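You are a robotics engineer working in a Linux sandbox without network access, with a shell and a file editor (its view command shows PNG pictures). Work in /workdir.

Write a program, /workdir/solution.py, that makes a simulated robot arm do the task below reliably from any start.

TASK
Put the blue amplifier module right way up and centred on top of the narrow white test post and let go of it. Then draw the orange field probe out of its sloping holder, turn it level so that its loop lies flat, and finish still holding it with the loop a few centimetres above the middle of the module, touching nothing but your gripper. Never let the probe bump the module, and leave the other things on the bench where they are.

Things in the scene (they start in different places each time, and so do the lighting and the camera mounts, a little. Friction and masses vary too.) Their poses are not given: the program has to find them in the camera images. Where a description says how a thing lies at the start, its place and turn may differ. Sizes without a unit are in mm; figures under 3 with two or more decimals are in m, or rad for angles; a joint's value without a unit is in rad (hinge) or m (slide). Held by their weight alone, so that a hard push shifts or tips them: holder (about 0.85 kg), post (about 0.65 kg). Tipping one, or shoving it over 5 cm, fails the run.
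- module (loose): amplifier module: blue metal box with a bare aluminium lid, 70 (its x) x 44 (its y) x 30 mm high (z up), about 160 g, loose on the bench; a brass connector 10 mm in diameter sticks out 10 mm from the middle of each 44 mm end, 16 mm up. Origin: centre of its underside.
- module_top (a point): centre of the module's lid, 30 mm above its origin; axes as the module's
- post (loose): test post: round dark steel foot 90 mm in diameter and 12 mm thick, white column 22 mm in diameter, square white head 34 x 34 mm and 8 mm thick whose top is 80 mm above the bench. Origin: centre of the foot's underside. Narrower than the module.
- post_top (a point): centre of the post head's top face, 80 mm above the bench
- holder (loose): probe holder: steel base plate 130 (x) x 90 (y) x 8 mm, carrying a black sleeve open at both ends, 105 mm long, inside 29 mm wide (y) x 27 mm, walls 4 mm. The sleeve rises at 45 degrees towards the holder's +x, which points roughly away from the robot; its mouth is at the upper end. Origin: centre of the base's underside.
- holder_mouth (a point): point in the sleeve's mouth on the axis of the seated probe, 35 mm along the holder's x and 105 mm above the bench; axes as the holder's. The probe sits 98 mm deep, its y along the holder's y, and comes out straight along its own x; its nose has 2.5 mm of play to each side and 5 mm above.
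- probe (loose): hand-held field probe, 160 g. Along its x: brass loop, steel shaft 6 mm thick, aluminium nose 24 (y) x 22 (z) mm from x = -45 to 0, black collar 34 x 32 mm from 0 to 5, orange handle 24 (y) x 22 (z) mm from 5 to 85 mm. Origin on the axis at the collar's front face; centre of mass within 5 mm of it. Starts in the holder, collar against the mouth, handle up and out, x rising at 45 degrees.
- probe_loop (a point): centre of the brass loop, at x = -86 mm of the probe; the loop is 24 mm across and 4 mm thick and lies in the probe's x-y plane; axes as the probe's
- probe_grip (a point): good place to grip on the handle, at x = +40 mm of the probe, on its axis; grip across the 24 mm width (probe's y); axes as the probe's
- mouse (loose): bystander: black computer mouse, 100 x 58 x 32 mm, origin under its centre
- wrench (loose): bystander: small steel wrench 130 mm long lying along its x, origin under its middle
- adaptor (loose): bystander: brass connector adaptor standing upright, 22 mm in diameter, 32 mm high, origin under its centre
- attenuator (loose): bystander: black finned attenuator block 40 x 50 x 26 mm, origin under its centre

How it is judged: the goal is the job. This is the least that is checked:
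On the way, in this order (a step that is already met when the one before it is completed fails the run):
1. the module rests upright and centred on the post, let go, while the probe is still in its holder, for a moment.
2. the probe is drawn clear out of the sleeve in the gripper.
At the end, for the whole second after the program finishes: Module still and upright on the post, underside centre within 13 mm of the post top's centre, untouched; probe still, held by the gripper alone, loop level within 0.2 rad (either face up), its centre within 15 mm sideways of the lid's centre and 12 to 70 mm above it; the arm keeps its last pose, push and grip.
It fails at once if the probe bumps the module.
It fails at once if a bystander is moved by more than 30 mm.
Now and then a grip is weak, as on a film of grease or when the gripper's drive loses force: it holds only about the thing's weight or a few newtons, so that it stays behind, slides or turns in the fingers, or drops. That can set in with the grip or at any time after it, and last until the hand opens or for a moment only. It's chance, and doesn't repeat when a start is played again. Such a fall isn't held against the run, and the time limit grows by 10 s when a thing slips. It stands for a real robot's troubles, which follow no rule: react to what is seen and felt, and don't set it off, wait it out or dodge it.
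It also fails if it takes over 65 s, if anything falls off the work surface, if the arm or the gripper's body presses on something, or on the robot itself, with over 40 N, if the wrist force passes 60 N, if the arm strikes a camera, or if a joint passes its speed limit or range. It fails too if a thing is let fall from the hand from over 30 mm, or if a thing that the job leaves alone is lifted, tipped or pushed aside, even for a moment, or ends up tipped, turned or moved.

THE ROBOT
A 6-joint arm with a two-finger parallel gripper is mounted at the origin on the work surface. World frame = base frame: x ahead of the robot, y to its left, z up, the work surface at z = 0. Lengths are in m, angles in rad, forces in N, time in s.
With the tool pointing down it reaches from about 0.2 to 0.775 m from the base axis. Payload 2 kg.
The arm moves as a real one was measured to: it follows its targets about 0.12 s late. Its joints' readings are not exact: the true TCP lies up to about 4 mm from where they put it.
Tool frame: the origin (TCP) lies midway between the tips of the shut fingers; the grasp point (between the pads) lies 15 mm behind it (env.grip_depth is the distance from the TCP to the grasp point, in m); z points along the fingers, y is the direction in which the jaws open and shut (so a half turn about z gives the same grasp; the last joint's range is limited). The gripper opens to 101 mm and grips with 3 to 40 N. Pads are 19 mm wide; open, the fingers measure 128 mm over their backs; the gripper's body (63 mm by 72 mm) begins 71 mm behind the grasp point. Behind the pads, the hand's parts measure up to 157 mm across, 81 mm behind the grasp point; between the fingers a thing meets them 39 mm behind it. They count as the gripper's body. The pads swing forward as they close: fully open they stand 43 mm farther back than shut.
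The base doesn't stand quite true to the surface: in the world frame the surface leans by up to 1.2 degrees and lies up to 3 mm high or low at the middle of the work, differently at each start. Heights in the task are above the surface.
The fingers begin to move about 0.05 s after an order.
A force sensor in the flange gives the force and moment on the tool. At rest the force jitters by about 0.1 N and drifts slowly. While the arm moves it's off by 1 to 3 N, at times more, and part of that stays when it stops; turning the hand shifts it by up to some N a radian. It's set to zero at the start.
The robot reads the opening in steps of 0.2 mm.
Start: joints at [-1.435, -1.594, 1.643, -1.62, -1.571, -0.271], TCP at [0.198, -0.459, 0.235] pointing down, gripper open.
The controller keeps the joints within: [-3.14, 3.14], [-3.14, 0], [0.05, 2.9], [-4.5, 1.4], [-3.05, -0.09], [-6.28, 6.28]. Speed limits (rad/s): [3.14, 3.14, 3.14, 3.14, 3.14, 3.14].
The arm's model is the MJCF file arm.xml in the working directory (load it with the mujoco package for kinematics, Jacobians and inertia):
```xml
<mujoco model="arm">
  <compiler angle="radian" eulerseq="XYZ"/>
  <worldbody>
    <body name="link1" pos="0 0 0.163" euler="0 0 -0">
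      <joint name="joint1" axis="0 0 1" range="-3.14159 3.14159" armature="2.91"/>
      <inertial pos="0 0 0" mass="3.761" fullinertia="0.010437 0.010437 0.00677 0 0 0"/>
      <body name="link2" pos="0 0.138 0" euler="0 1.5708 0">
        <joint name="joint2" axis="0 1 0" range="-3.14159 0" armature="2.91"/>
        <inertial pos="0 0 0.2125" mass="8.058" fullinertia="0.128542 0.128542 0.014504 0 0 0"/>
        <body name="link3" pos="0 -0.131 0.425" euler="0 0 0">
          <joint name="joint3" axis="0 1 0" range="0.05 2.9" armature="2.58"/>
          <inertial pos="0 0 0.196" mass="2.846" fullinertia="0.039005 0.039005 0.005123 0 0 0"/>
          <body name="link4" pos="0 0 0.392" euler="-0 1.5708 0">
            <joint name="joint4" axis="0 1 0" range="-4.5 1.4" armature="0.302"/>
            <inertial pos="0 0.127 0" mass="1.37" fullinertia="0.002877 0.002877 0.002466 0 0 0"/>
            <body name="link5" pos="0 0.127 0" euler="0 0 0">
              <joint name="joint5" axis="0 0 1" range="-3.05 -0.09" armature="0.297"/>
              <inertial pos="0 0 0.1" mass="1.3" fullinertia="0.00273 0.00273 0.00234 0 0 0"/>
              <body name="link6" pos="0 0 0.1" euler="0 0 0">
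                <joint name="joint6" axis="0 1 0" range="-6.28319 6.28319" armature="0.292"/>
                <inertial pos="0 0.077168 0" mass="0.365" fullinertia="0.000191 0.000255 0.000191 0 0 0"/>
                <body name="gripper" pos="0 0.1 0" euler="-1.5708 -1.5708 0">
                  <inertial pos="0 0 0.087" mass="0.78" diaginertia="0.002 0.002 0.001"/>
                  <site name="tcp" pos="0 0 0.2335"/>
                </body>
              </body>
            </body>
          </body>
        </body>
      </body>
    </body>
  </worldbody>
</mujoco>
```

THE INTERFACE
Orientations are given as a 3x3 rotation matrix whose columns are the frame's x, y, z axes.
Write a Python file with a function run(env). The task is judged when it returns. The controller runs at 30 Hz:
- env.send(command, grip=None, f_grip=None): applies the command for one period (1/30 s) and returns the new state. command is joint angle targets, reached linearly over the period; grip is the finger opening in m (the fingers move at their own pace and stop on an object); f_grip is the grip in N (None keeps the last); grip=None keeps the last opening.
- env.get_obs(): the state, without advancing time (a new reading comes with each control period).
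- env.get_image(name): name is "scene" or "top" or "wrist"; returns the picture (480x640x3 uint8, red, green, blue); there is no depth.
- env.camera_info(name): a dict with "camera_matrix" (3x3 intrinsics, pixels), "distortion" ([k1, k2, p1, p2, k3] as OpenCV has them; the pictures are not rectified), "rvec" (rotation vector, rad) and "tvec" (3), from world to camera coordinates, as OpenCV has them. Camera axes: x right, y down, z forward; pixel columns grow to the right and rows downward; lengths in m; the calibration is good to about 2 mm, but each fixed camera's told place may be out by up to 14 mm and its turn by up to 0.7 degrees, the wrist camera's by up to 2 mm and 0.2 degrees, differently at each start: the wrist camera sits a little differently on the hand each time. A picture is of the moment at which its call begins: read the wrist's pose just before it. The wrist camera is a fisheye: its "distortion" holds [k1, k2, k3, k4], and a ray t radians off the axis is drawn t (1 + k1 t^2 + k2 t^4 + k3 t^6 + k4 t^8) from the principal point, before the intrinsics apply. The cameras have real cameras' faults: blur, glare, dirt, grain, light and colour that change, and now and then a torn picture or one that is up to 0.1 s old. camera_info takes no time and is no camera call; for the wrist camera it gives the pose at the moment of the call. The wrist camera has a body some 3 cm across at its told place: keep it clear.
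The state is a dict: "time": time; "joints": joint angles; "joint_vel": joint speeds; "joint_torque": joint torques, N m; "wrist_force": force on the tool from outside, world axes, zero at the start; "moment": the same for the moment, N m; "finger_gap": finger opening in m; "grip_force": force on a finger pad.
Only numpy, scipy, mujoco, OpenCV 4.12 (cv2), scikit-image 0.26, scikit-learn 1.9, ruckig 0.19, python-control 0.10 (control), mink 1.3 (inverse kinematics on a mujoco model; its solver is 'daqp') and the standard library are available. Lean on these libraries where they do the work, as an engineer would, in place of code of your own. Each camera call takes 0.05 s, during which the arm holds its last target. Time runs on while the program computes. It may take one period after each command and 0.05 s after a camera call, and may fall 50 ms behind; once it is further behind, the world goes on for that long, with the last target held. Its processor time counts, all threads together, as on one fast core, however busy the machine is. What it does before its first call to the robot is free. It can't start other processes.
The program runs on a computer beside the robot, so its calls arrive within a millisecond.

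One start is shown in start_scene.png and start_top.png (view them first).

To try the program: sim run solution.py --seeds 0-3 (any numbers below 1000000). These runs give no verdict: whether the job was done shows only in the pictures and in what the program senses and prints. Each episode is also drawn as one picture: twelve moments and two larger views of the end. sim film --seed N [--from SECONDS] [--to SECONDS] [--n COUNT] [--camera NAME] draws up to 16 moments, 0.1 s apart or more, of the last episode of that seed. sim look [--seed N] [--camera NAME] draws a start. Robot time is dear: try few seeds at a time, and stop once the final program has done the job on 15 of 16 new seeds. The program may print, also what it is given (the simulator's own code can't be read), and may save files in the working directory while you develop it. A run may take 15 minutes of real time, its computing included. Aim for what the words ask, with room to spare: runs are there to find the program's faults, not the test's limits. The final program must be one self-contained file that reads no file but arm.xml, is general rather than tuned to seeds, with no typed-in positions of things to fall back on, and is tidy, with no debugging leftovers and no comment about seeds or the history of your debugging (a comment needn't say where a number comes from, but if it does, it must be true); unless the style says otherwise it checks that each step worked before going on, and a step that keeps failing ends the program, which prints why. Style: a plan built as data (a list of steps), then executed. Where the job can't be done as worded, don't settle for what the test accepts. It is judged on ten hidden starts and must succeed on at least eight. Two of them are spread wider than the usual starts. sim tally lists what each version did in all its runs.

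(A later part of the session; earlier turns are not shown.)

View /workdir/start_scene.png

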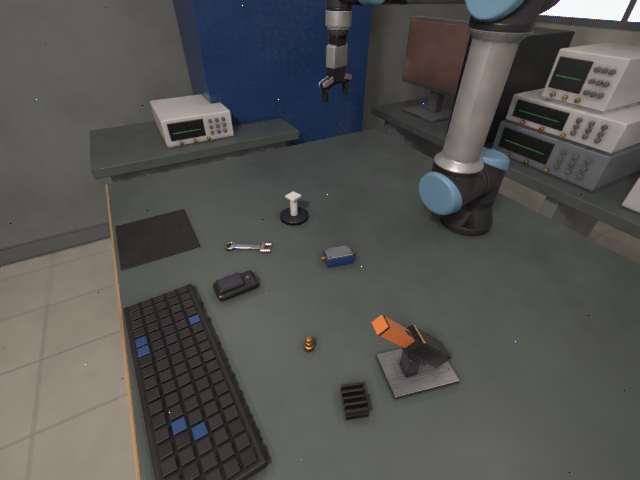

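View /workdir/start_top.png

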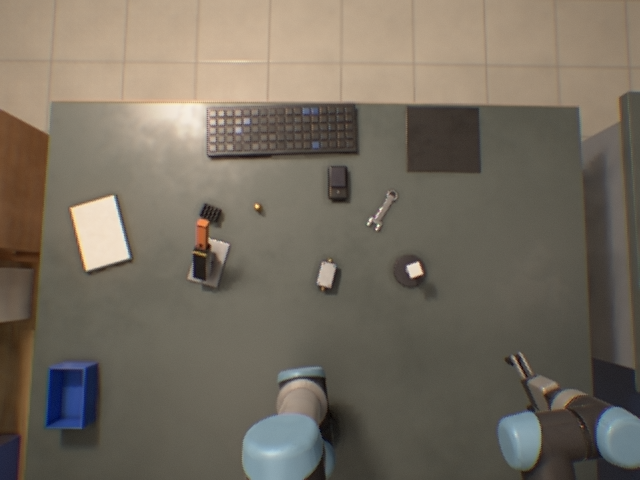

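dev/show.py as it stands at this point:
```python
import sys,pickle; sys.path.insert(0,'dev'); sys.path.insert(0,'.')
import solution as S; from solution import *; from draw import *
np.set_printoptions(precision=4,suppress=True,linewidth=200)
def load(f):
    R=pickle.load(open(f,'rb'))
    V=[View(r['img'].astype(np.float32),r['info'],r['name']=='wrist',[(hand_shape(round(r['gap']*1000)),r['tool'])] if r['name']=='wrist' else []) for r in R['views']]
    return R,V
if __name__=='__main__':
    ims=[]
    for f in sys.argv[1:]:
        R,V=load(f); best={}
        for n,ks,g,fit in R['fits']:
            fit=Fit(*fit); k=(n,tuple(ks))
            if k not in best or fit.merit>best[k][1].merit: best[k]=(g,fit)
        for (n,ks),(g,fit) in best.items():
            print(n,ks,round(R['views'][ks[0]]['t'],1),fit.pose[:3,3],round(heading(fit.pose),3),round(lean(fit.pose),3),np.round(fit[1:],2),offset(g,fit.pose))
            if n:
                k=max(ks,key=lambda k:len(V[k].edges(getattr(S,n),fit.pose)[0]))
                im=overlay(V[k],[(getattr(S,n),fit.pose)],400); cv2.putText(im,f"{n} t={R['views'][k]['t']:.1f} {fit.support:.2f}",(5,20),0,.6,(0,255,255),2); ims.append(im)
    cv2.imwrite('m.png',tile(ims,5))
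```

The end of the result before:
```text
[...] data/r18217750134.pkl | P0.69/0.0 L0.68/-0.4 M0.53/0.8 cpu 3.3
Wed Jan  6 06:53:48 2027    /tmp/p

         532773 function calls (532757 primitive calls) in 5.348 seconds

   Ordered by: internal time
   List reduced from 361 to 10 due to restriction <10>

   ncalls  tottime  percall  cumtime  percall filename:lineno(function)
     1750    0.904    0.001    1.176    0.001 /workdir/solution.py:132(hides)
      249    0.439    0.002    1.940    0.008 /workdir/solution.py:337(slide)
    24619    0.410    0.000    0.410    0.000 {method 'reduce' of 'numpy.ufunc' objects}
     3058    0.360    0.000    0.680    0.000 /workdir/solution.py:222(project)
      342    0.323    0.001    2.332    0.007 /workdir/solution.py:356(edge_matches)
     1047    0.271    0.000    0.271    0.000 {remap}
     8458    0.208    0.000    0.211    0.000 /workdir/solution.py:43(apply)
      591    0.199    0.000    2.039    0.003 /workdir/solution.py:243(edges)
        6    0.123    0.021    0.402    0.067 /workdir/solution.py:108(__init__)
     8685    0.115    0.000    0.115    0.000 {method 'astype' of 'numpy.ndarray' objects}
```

```bash
cd /workdir; cat > dev/fault.py <<'E'

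# ---- fault injection (development only)
class _Faulty:
    def __init__(s, env): s.e = env; s.grip_depth = env.grip_depth; s.t0 = None; s.done = False; s.o = env.get_obs()
    def __getattr__(s, n): return getattr(s.e, n)
    def send(s, q, grip=None, f_grip=None):
        t = s.o['time']; hit = [a for a, n in _REC.get('steps', []) if n.startswith(_F[0])]
        if hit and not s.done and t > hit[0] + _F[1]:
            if s.t0 is None: s.t0, s.g = t, s.o['finger_gap']; print('inject', _F, round(t, 2))
            if _F[2] == 'drop':
                if t < s.t0 + 0.35: grip = s.g + 0.008
                else: s.done = True
            elif grip > 0: s.done = True
            else: f_grip = 3.0
        s.o = s.e.send(q, grip=grip, f_grip=f_grip); return s.o
_run2 = run
def run(env): _run2(_Faulty(env))
E
cat > dev/f.sh <<'E'
# usage: f.sh seed step delay kind
(cat dev/rec.py; echo "_F = ('$2', $3, '$4')"; cat dev/fault.py) > dev/inj.py; sim run dev/inj.py --seeds $1 | tee -a out.txt
E
rm out.txt; sh dev/f.sh 7 level 1.0 drop; sh dev/f.sh 8 level 0.5 weak;  sh dev/f.sh 12 "carry" 1.3 drop; sh dev/f.sh 13 draw 1.15 drop
```

```text
seed 7: stopped at 35.38 s: the force at the wrist passed 60 N (35.38 s, 3.24 s of it while the program computed)
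  peaks (forces smoothed over 0.04 s; joint_speed as a share of its limit): {'wrist_N': 60.22, 'joint_speed': 0.75}
  printed:
    inject ('level', 1.0, 'drop') 26.04
    26.6 s: could not level the probe beside the module: the fingers closed: what they held has slipped out.
seed 7 drawn, picture: /workdir/pics/film_15_7.png
1 run
seed 8: stopped at 65.00 s: out of time (65.0 s, 11.9 s of it while the program computed)
  peaks (forces smoothed over 0.04 s; joint_speed as a share of its limit): {'wrist_N': 26.82, 'joint_speed': 0.75}
  printed:
    inject ('level', 0.5, 'weak') 26.18
    27.7 s: could not level the probe beside the module: the probe is slipping in the fingers.
    51.5 s: could not turn the module lid up: the hand ran into something.
seed 8 drawn, picture: /workdir/pics/film_16_8.png
1 run
seed 12: ran (44.51 s, 5.97 s of it while the program computed)
  peaks (forces smoothed over 0.04 s; joint_speed as a share of its limit): {'wrist_N': 8.35, 'joint_speed': 0.75}
  printed:
    inject ('carry', 1.3, 'drop') 12.29
    12.8 s: could not carry the module to the post: the fingers closed: what they held has slipped out.
    22.1 s: could not grasp the module: the module is not where it was expected.
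    32.5 s: could not grasp the module: the module is not where it was expected.
    43.0 s: could not grasp the module: the module is not where it was expected.
    Giving up: that step has failed 3 times.
    steps [0.0, 4.1, 6.3, 9.7, 11.0, 12.8, 14.0, 16.8, 19.1, 22.1, 23.4, 27.2, 29.5, 32.5, 33.8, 37.7, 40.0] in-hand [2.3]
    end 43.2083
    data/r19045355540.pkl
seed 12 drawn, picture: /workdir/pics/film_17_12.png
1 run
seed 13: ran (53.08 s, 5.86 s of it while the program computed)
  peaks (forces smoothed over 0.04 s; joint_speed as a share of its limit): {'wrist_N': 8.78, 'joint_speed': 0.75}
  printed:
    inject ('draw', 1.15, 'drop') 22.35
    22.9 s: could not draw the probe out: the fingers closed: what they held has slipped out.
    30.8 s: could not grasp the probe: the probe is not where it was expected.
    41.2 s: could not grasp the probe: the probe is not where it was expected.
    51.5 s: could not grasp the probe: the probe is not where it was expected.
    Giving up: that step has failed 3 times.
    steps [0.0, 4.1, 6.2, 10.2, 11.5, 14.3, 16.8, 17.3, 21.2, 22.9, 23.9, 26.4, 28.3, 30.8, 32.3, 36.1, 38.6, 41.2, 42.6, 46.4, 49.0] in-hand [2.2, 1.2]
    end 51.775
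    data/r19221301230.pkl
seed 13 drawn, picture: /workdir/pics/film_18_13.png
1 run
```

```bash
cd /workdir; sim film --seed 7 --from 25.8 --to 35.4 --n 12 --camera scene; sim film --seed 8 --from 26 --to 53 --n 16 --camera scene; python - <<'E'
import sys; sys.path.insert(0,'dev')
from show import *
ims=[]
for f,ks in (('r19045355540',(8,9,11)),('r19221301230',(11,12,14))):
    R,V=load(f'data/{f}.pkl'); print([(i,r['name'],round(r['t'],1)) for i,r in enumerate(R['views'])])
    ims+=[V[k].image.astype(np.uint8)[...,::-1] for k in ks]
cv2.imwrite('m2.png',tile(ims,3))
E
python dev/show.py data/r19045355540.pkl data/r19221301230.pkl | awk '$0~/MODULE|PROBE/'
```

View /workdir/m2.png

View /workdir/pics/film_15_7.png

View /workdir/pics/film_16_8.png

```text
picture: /workdir/pics/part_0_7.png
picture: /workdir/pics/part_1_8.png
[(0, 'scene', 0.0), (1, 'top', 0.0), (2, 'wrist', 2.8), (3, 'wrist', 4.1), (4, 'wrist', 6.3), (5, 'wrist', 8.0), (6, 'wrist', 10.4), (7, 'scene', 14.0), (8, 'wrist', 15.4), (9, 'wrist', 16.8), (10, 'wrist', 19.1), (11, 'wrist', 22.1), (12, 'scene', 23.4), (13, 'wrist', 25.9), (14, 'wrist', 27.2), (15, 'wrist', 29.5), (16, 'wrist', 32.5), (17, 'scene', 33.8), (18, 'wrist', 36.4), (19, 'wrist', 37.7), (20, 'wrist', 40.0), (21, 'wrist', 43.0)]
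[(0, 'scene', 0.0), (1, 'top', 0.0), (2, 'wrist', 2.8), (3, 'wrist', 4.1), (4, 'wrist', 6.2), (5, 'wrist', 8.5), (6, 'wrist', 10.9), (7, 'wrist', 14.3), (8, 'wrist', 17.3), (9, 'wrist', 19.4), (10, 'scene', 23.9), (11, 'wrist', 25.1), (12, 'wrist', 26.4), (13, 'wrist', 28.3), (14, 'wrist', 30.8), (15, 'scene', 32.3), (16, 'wrist', 34.7), (17, 'wrist', 36.1), (18, 'wrist', 38.6), (19, 'wrist', 41.2), (20, 'scene', 42.6), (21, 'wrist', 45.1), (22, 'wrist', 46.4), (23, 'wrist', 49.0), (24, 'wrist', 51.5)]
MODULE (2, 3) 2.8 [ 0.4895 -0.0744  0.0076] 1.931 0.001 [0.54 0.83] [-0.0033 -0.0023  0.0076  0.0009  0.0004 -0.0193]
MODULE (5,) 8.0 [ 0.4911 -0.0726  0.0041] 1.924 0.017 [0.7 0.8] [ 0.0004 -0.0018 -0.0034 -0.0145  0.0104 -0.0064]
MODULE (6,) 10.4 [ 0.4902 -0.0722  0.0175] 1.918 0.026 [0.73 0.74] [ 0.0004 -0.0023 -0.0015  0.0064  0.0142 -0.0062]
PROBE (8, 9) 15.4 [0.3705 0.3043 0.1043] 0.224 0.795 [0.81 1.  ] [ 0.0021  0.0016 -0.0051 -0.0002 -0.0014  0.003 ]
MODULE (8, 9) 15.4 [ 0.7518  0.0533 -0.0002] 0.534 0.012 [ 0.6  -0.06] [-0.0032 -0.0017 -0.0002  0.009   0.0082  0.0145]
MODULE (11,) 22.1 [0.7566 0.0445 0.0012] 0.512 0.012 [0.09 0.62] [ 0.     -0.0005  0.0014 -0.0009  0.0002 -0.0224]
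PROBE (13, 14) 25.9 [0.3701 0.304  0.105 ] 0.225 0.795 [0.74 1.  ] [ 0.0024  0.0027 -0.0028  0.0003 -0.0006  0.0004]
MODULE (13, 14) 25.9 [ 0.7569  0.0564 -0.0031] 0.527 0.021 [ 0.6  -0.07] [-0.0038 -0.0036 -0.0031  0.0183  0.0112 -0.1232]
MODULE (16,) 32.5 [ 0.7667  0.0653 -0.0024] 0.503 0.021 [0.08 0.69] [ 0.0001  0.0006  0.0007 -0.0006 -0.0004 -0.0242]
PROBE (18, 19) 36.4 [0.3694 0.303  0.1072] 0.225 0.795 [0.66 1.  ] [ 0.0017  0.0015 -0.0003  0.0025  0.0023  0.0018]
MODULE (18, 19) 36.4 [ 0.7528  0.054  -0.0005] 0.531 0.018 [ 0.61 -0.07] [-0.0022 -0.001  -0.0005  0.0146  0.0105  0.0113]
MODULE (21,) 43.0 [0.7566 0.0451 0.0013] 0.507 0.018 [0.09 0.61] [ 0.0002 -0.0005  0.0017 -0.0008  0.0008 -0.0246]
MODULE (2, 3) 2.8 [ 0.5021 -0.0504  0.0038] 1.324 0.001 [0.53 0.9 ] [-0.0036 -0.0004  0.0038 -0.0002 -0.0005 -0.1055]
MODULE (5,) 8.5 [ 0.506  -0.0508  0.0033] 1.311 0.009 [0.72 1.  ] [-0.0009 -0.0005 -0.0005 -0.0009  0.0095 -0.0137]
MODULE (6,) 10.9 [ 0.5075 -0.0516  0.0183] 1.312 0.025 [0.76 1.  ] [ 0.0002 -0.0006  0.0001 -0.0221  0.0004  0.0016]
MODULE (7,) 14.3 [ 0.5056 -0.278   0.105 ] 3.141 0.037 [0.77 1.  ] [-0.0004 -0.0002 -0.0004 -0.0066  0.0162 -0.0008]
MODULE (8,) 17.3 [ 0.5055 -0.2777  0.0818] 3.134 0.02 [0.75 0.95] [-0.0005  0.0003 -0.0007  0.0086 -0.0016 -0.0081]
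PROBE (11, 12) 25.1 [0.8121 0.1617 0.0182] 2.55 0.104 [0.65 0.53] [-0.0005 -0.0008  0.0012 -0.0287 -0.0333 -0.0106]
MODULE (11, 12) 25.1 [ 0.5032 -0.2777  0.0841] -0.006 0.005 [0.71 0.92] [ 0.0007  0.0011  0.0009 -0.0046  0.002  -0.0061]
MODULE (13,) 28.3 [ 0.5061 -0.2786  0.0805] -0.01 0.016 [0.73 0.95] [ 0.0006 -0.0009 -0.0036 -0.0111  0.0027 -0.0039]
PROBE (14,) 30.8 [0.8021 0.1605 0.0177] 2.557 0.135 [ 0.23 -0.09] [ 0.002   0.     -0.0005  0.0193 -0.0448  0.012 ]
PROBE (16, 17) 34.7 [0.8126 0.1616 0.0181] 2.539 0.115 [0.65 0.55] [ 0.     -0.0008  0.0011 -0.0389 -0.0392 -0.0216]
MODULE (16, 17) 34.7 [ 0.5032 -0.2777  0.084 ] 3.134 0.005 [0.71 0.9 ] [ 0.0009 -0.0019  0.0007 -0.0046  0.002   0.144 ]
MODULE (18,) 38.6 [ 0.5061 -0.2785  0.0808] 3.131 0.015 [0.72 0.95] [ 0.0004 -0.0008 -0.0031 -0.0097  0.0023 -0.0027]
PROBE (19,) 41.2 [0.8051 0.1497 0.0196] 2.523 0.091 [ 0.25 -0.1 ] [-0.0004  0.0001  0.0015  0.0167  0.0172 -0.0164]
PROBE (21, 22) 45.1 [0.8125 0.1615 0.0181] 2.539 0.114 [0.65 0.56] [-0.0001 -0.0009  0.0011 -0.0386 -0.038  -0.0219]
MODULE (21, 22) 45.1 [ 0.5032 -0.2777  0.084 ] -0.006 0.005 [0.7 0.9] [ 0.0008 -0.0019  0.0006 -0.0047  0.0019 -0.1357]
MODULE (23,) 49.0 [ 0.5062 -0.2786  0.0805] -0.011 0.016 [0.73 0.95] [ 0.0005 -0.0009 -0.0035 -0.0112  0.0025 -0.005 ]
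PROBE (24,) 51.5 [0.8051 0.1498 0.0199] 2.524 0.09 [ 0.25 -0.08] [-0.0003  0.0002  0.0018  0.0127  0.0207 -0.0152]
```

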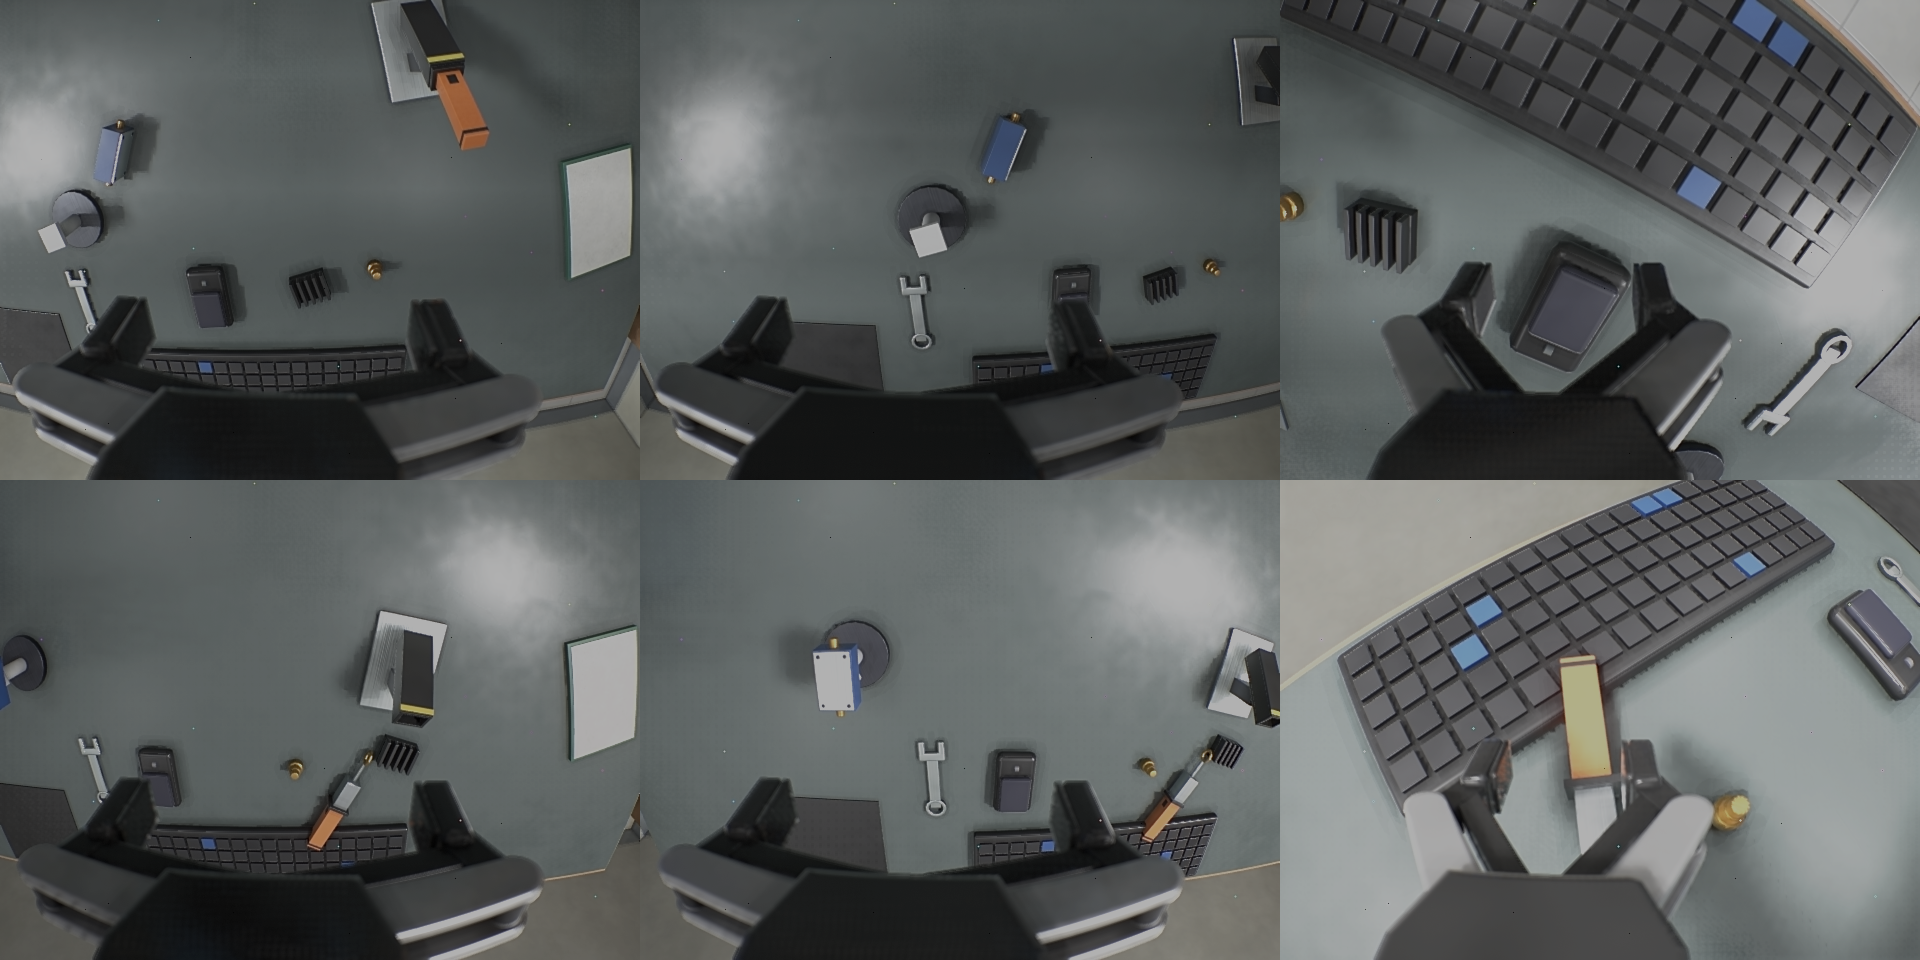

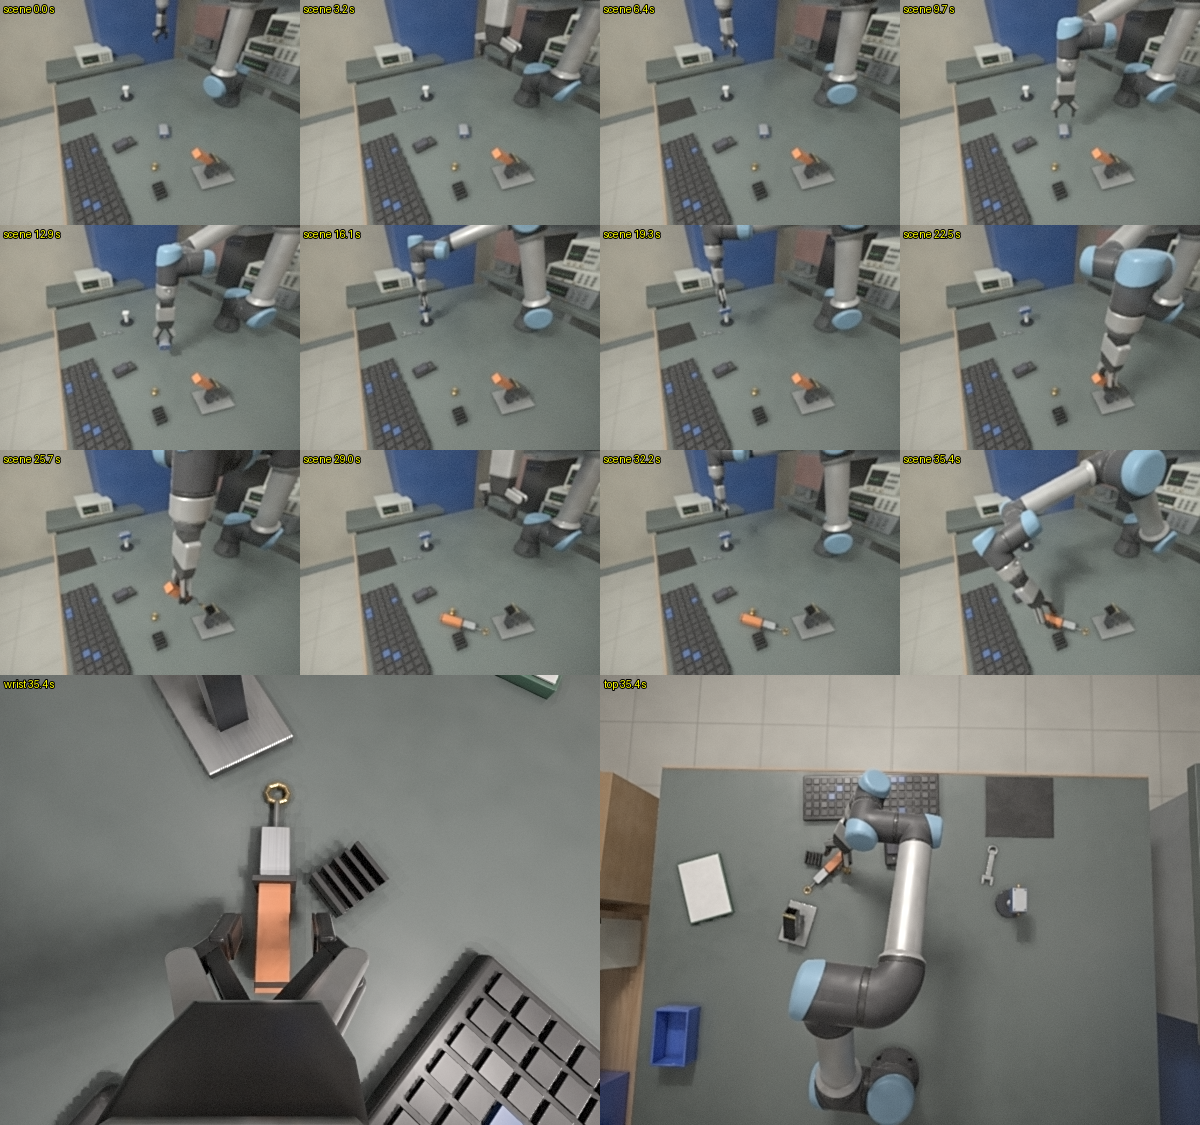

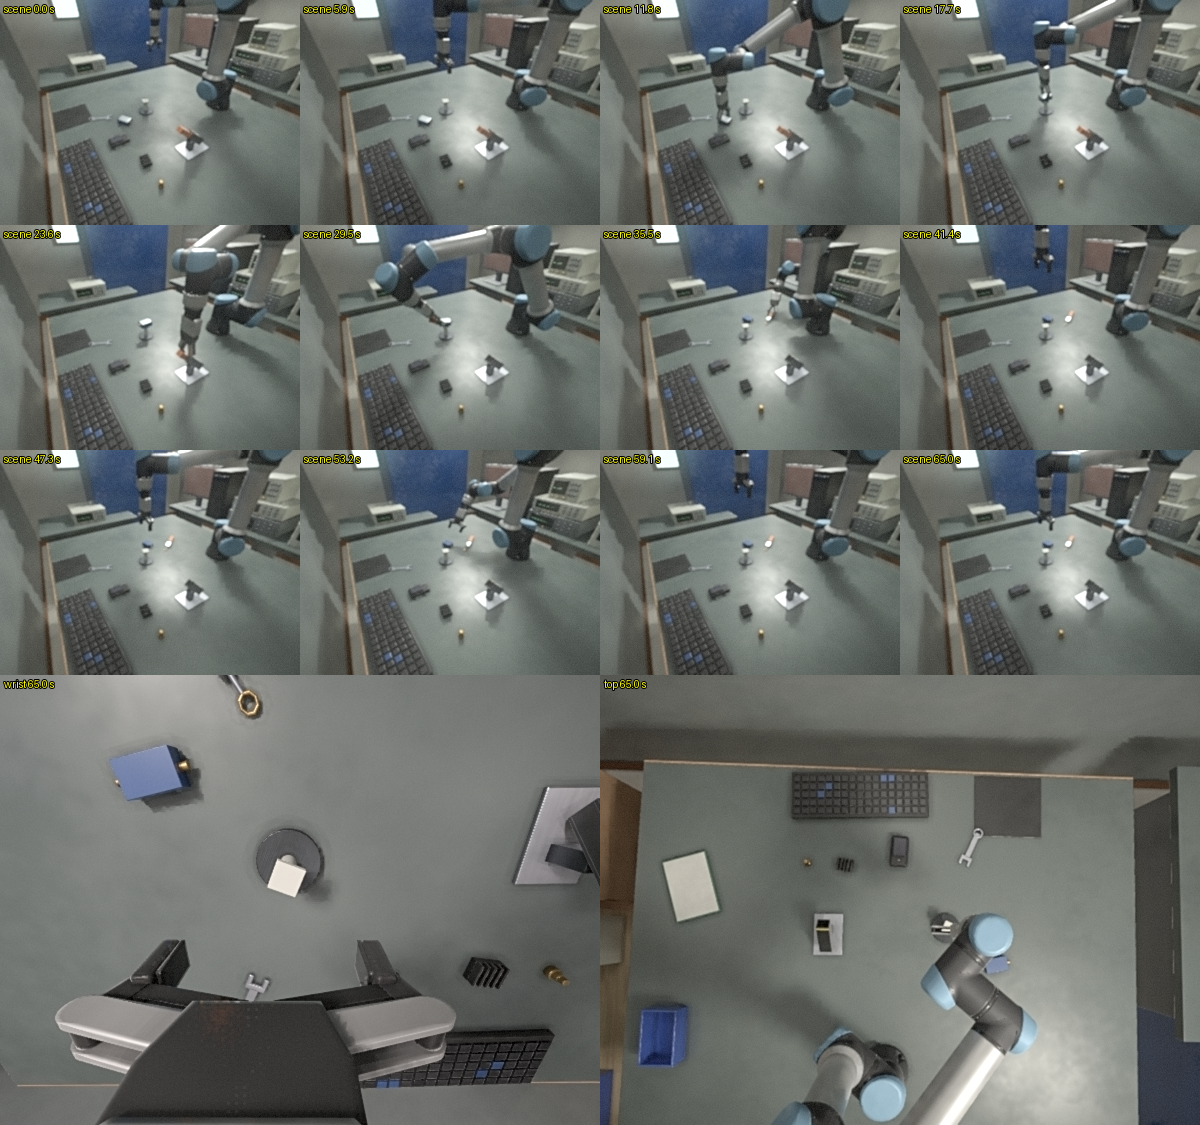

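```bash
cd /workdir; sim film --seed 8 --from 25.8 --to 32 --n 16 --camera wrist;  sim film --seed 8 --from 48 --to 53 --n 8 --camera wrist
```

View /workdir/pics/part_2_8.png

View /workdir/pics/part_3_8.png

View /workdir/pics/part_1_8.png

```text
picture: /workdir/pics/part_2_8.png
picture: /workdir/pics/part_3_8.png
```

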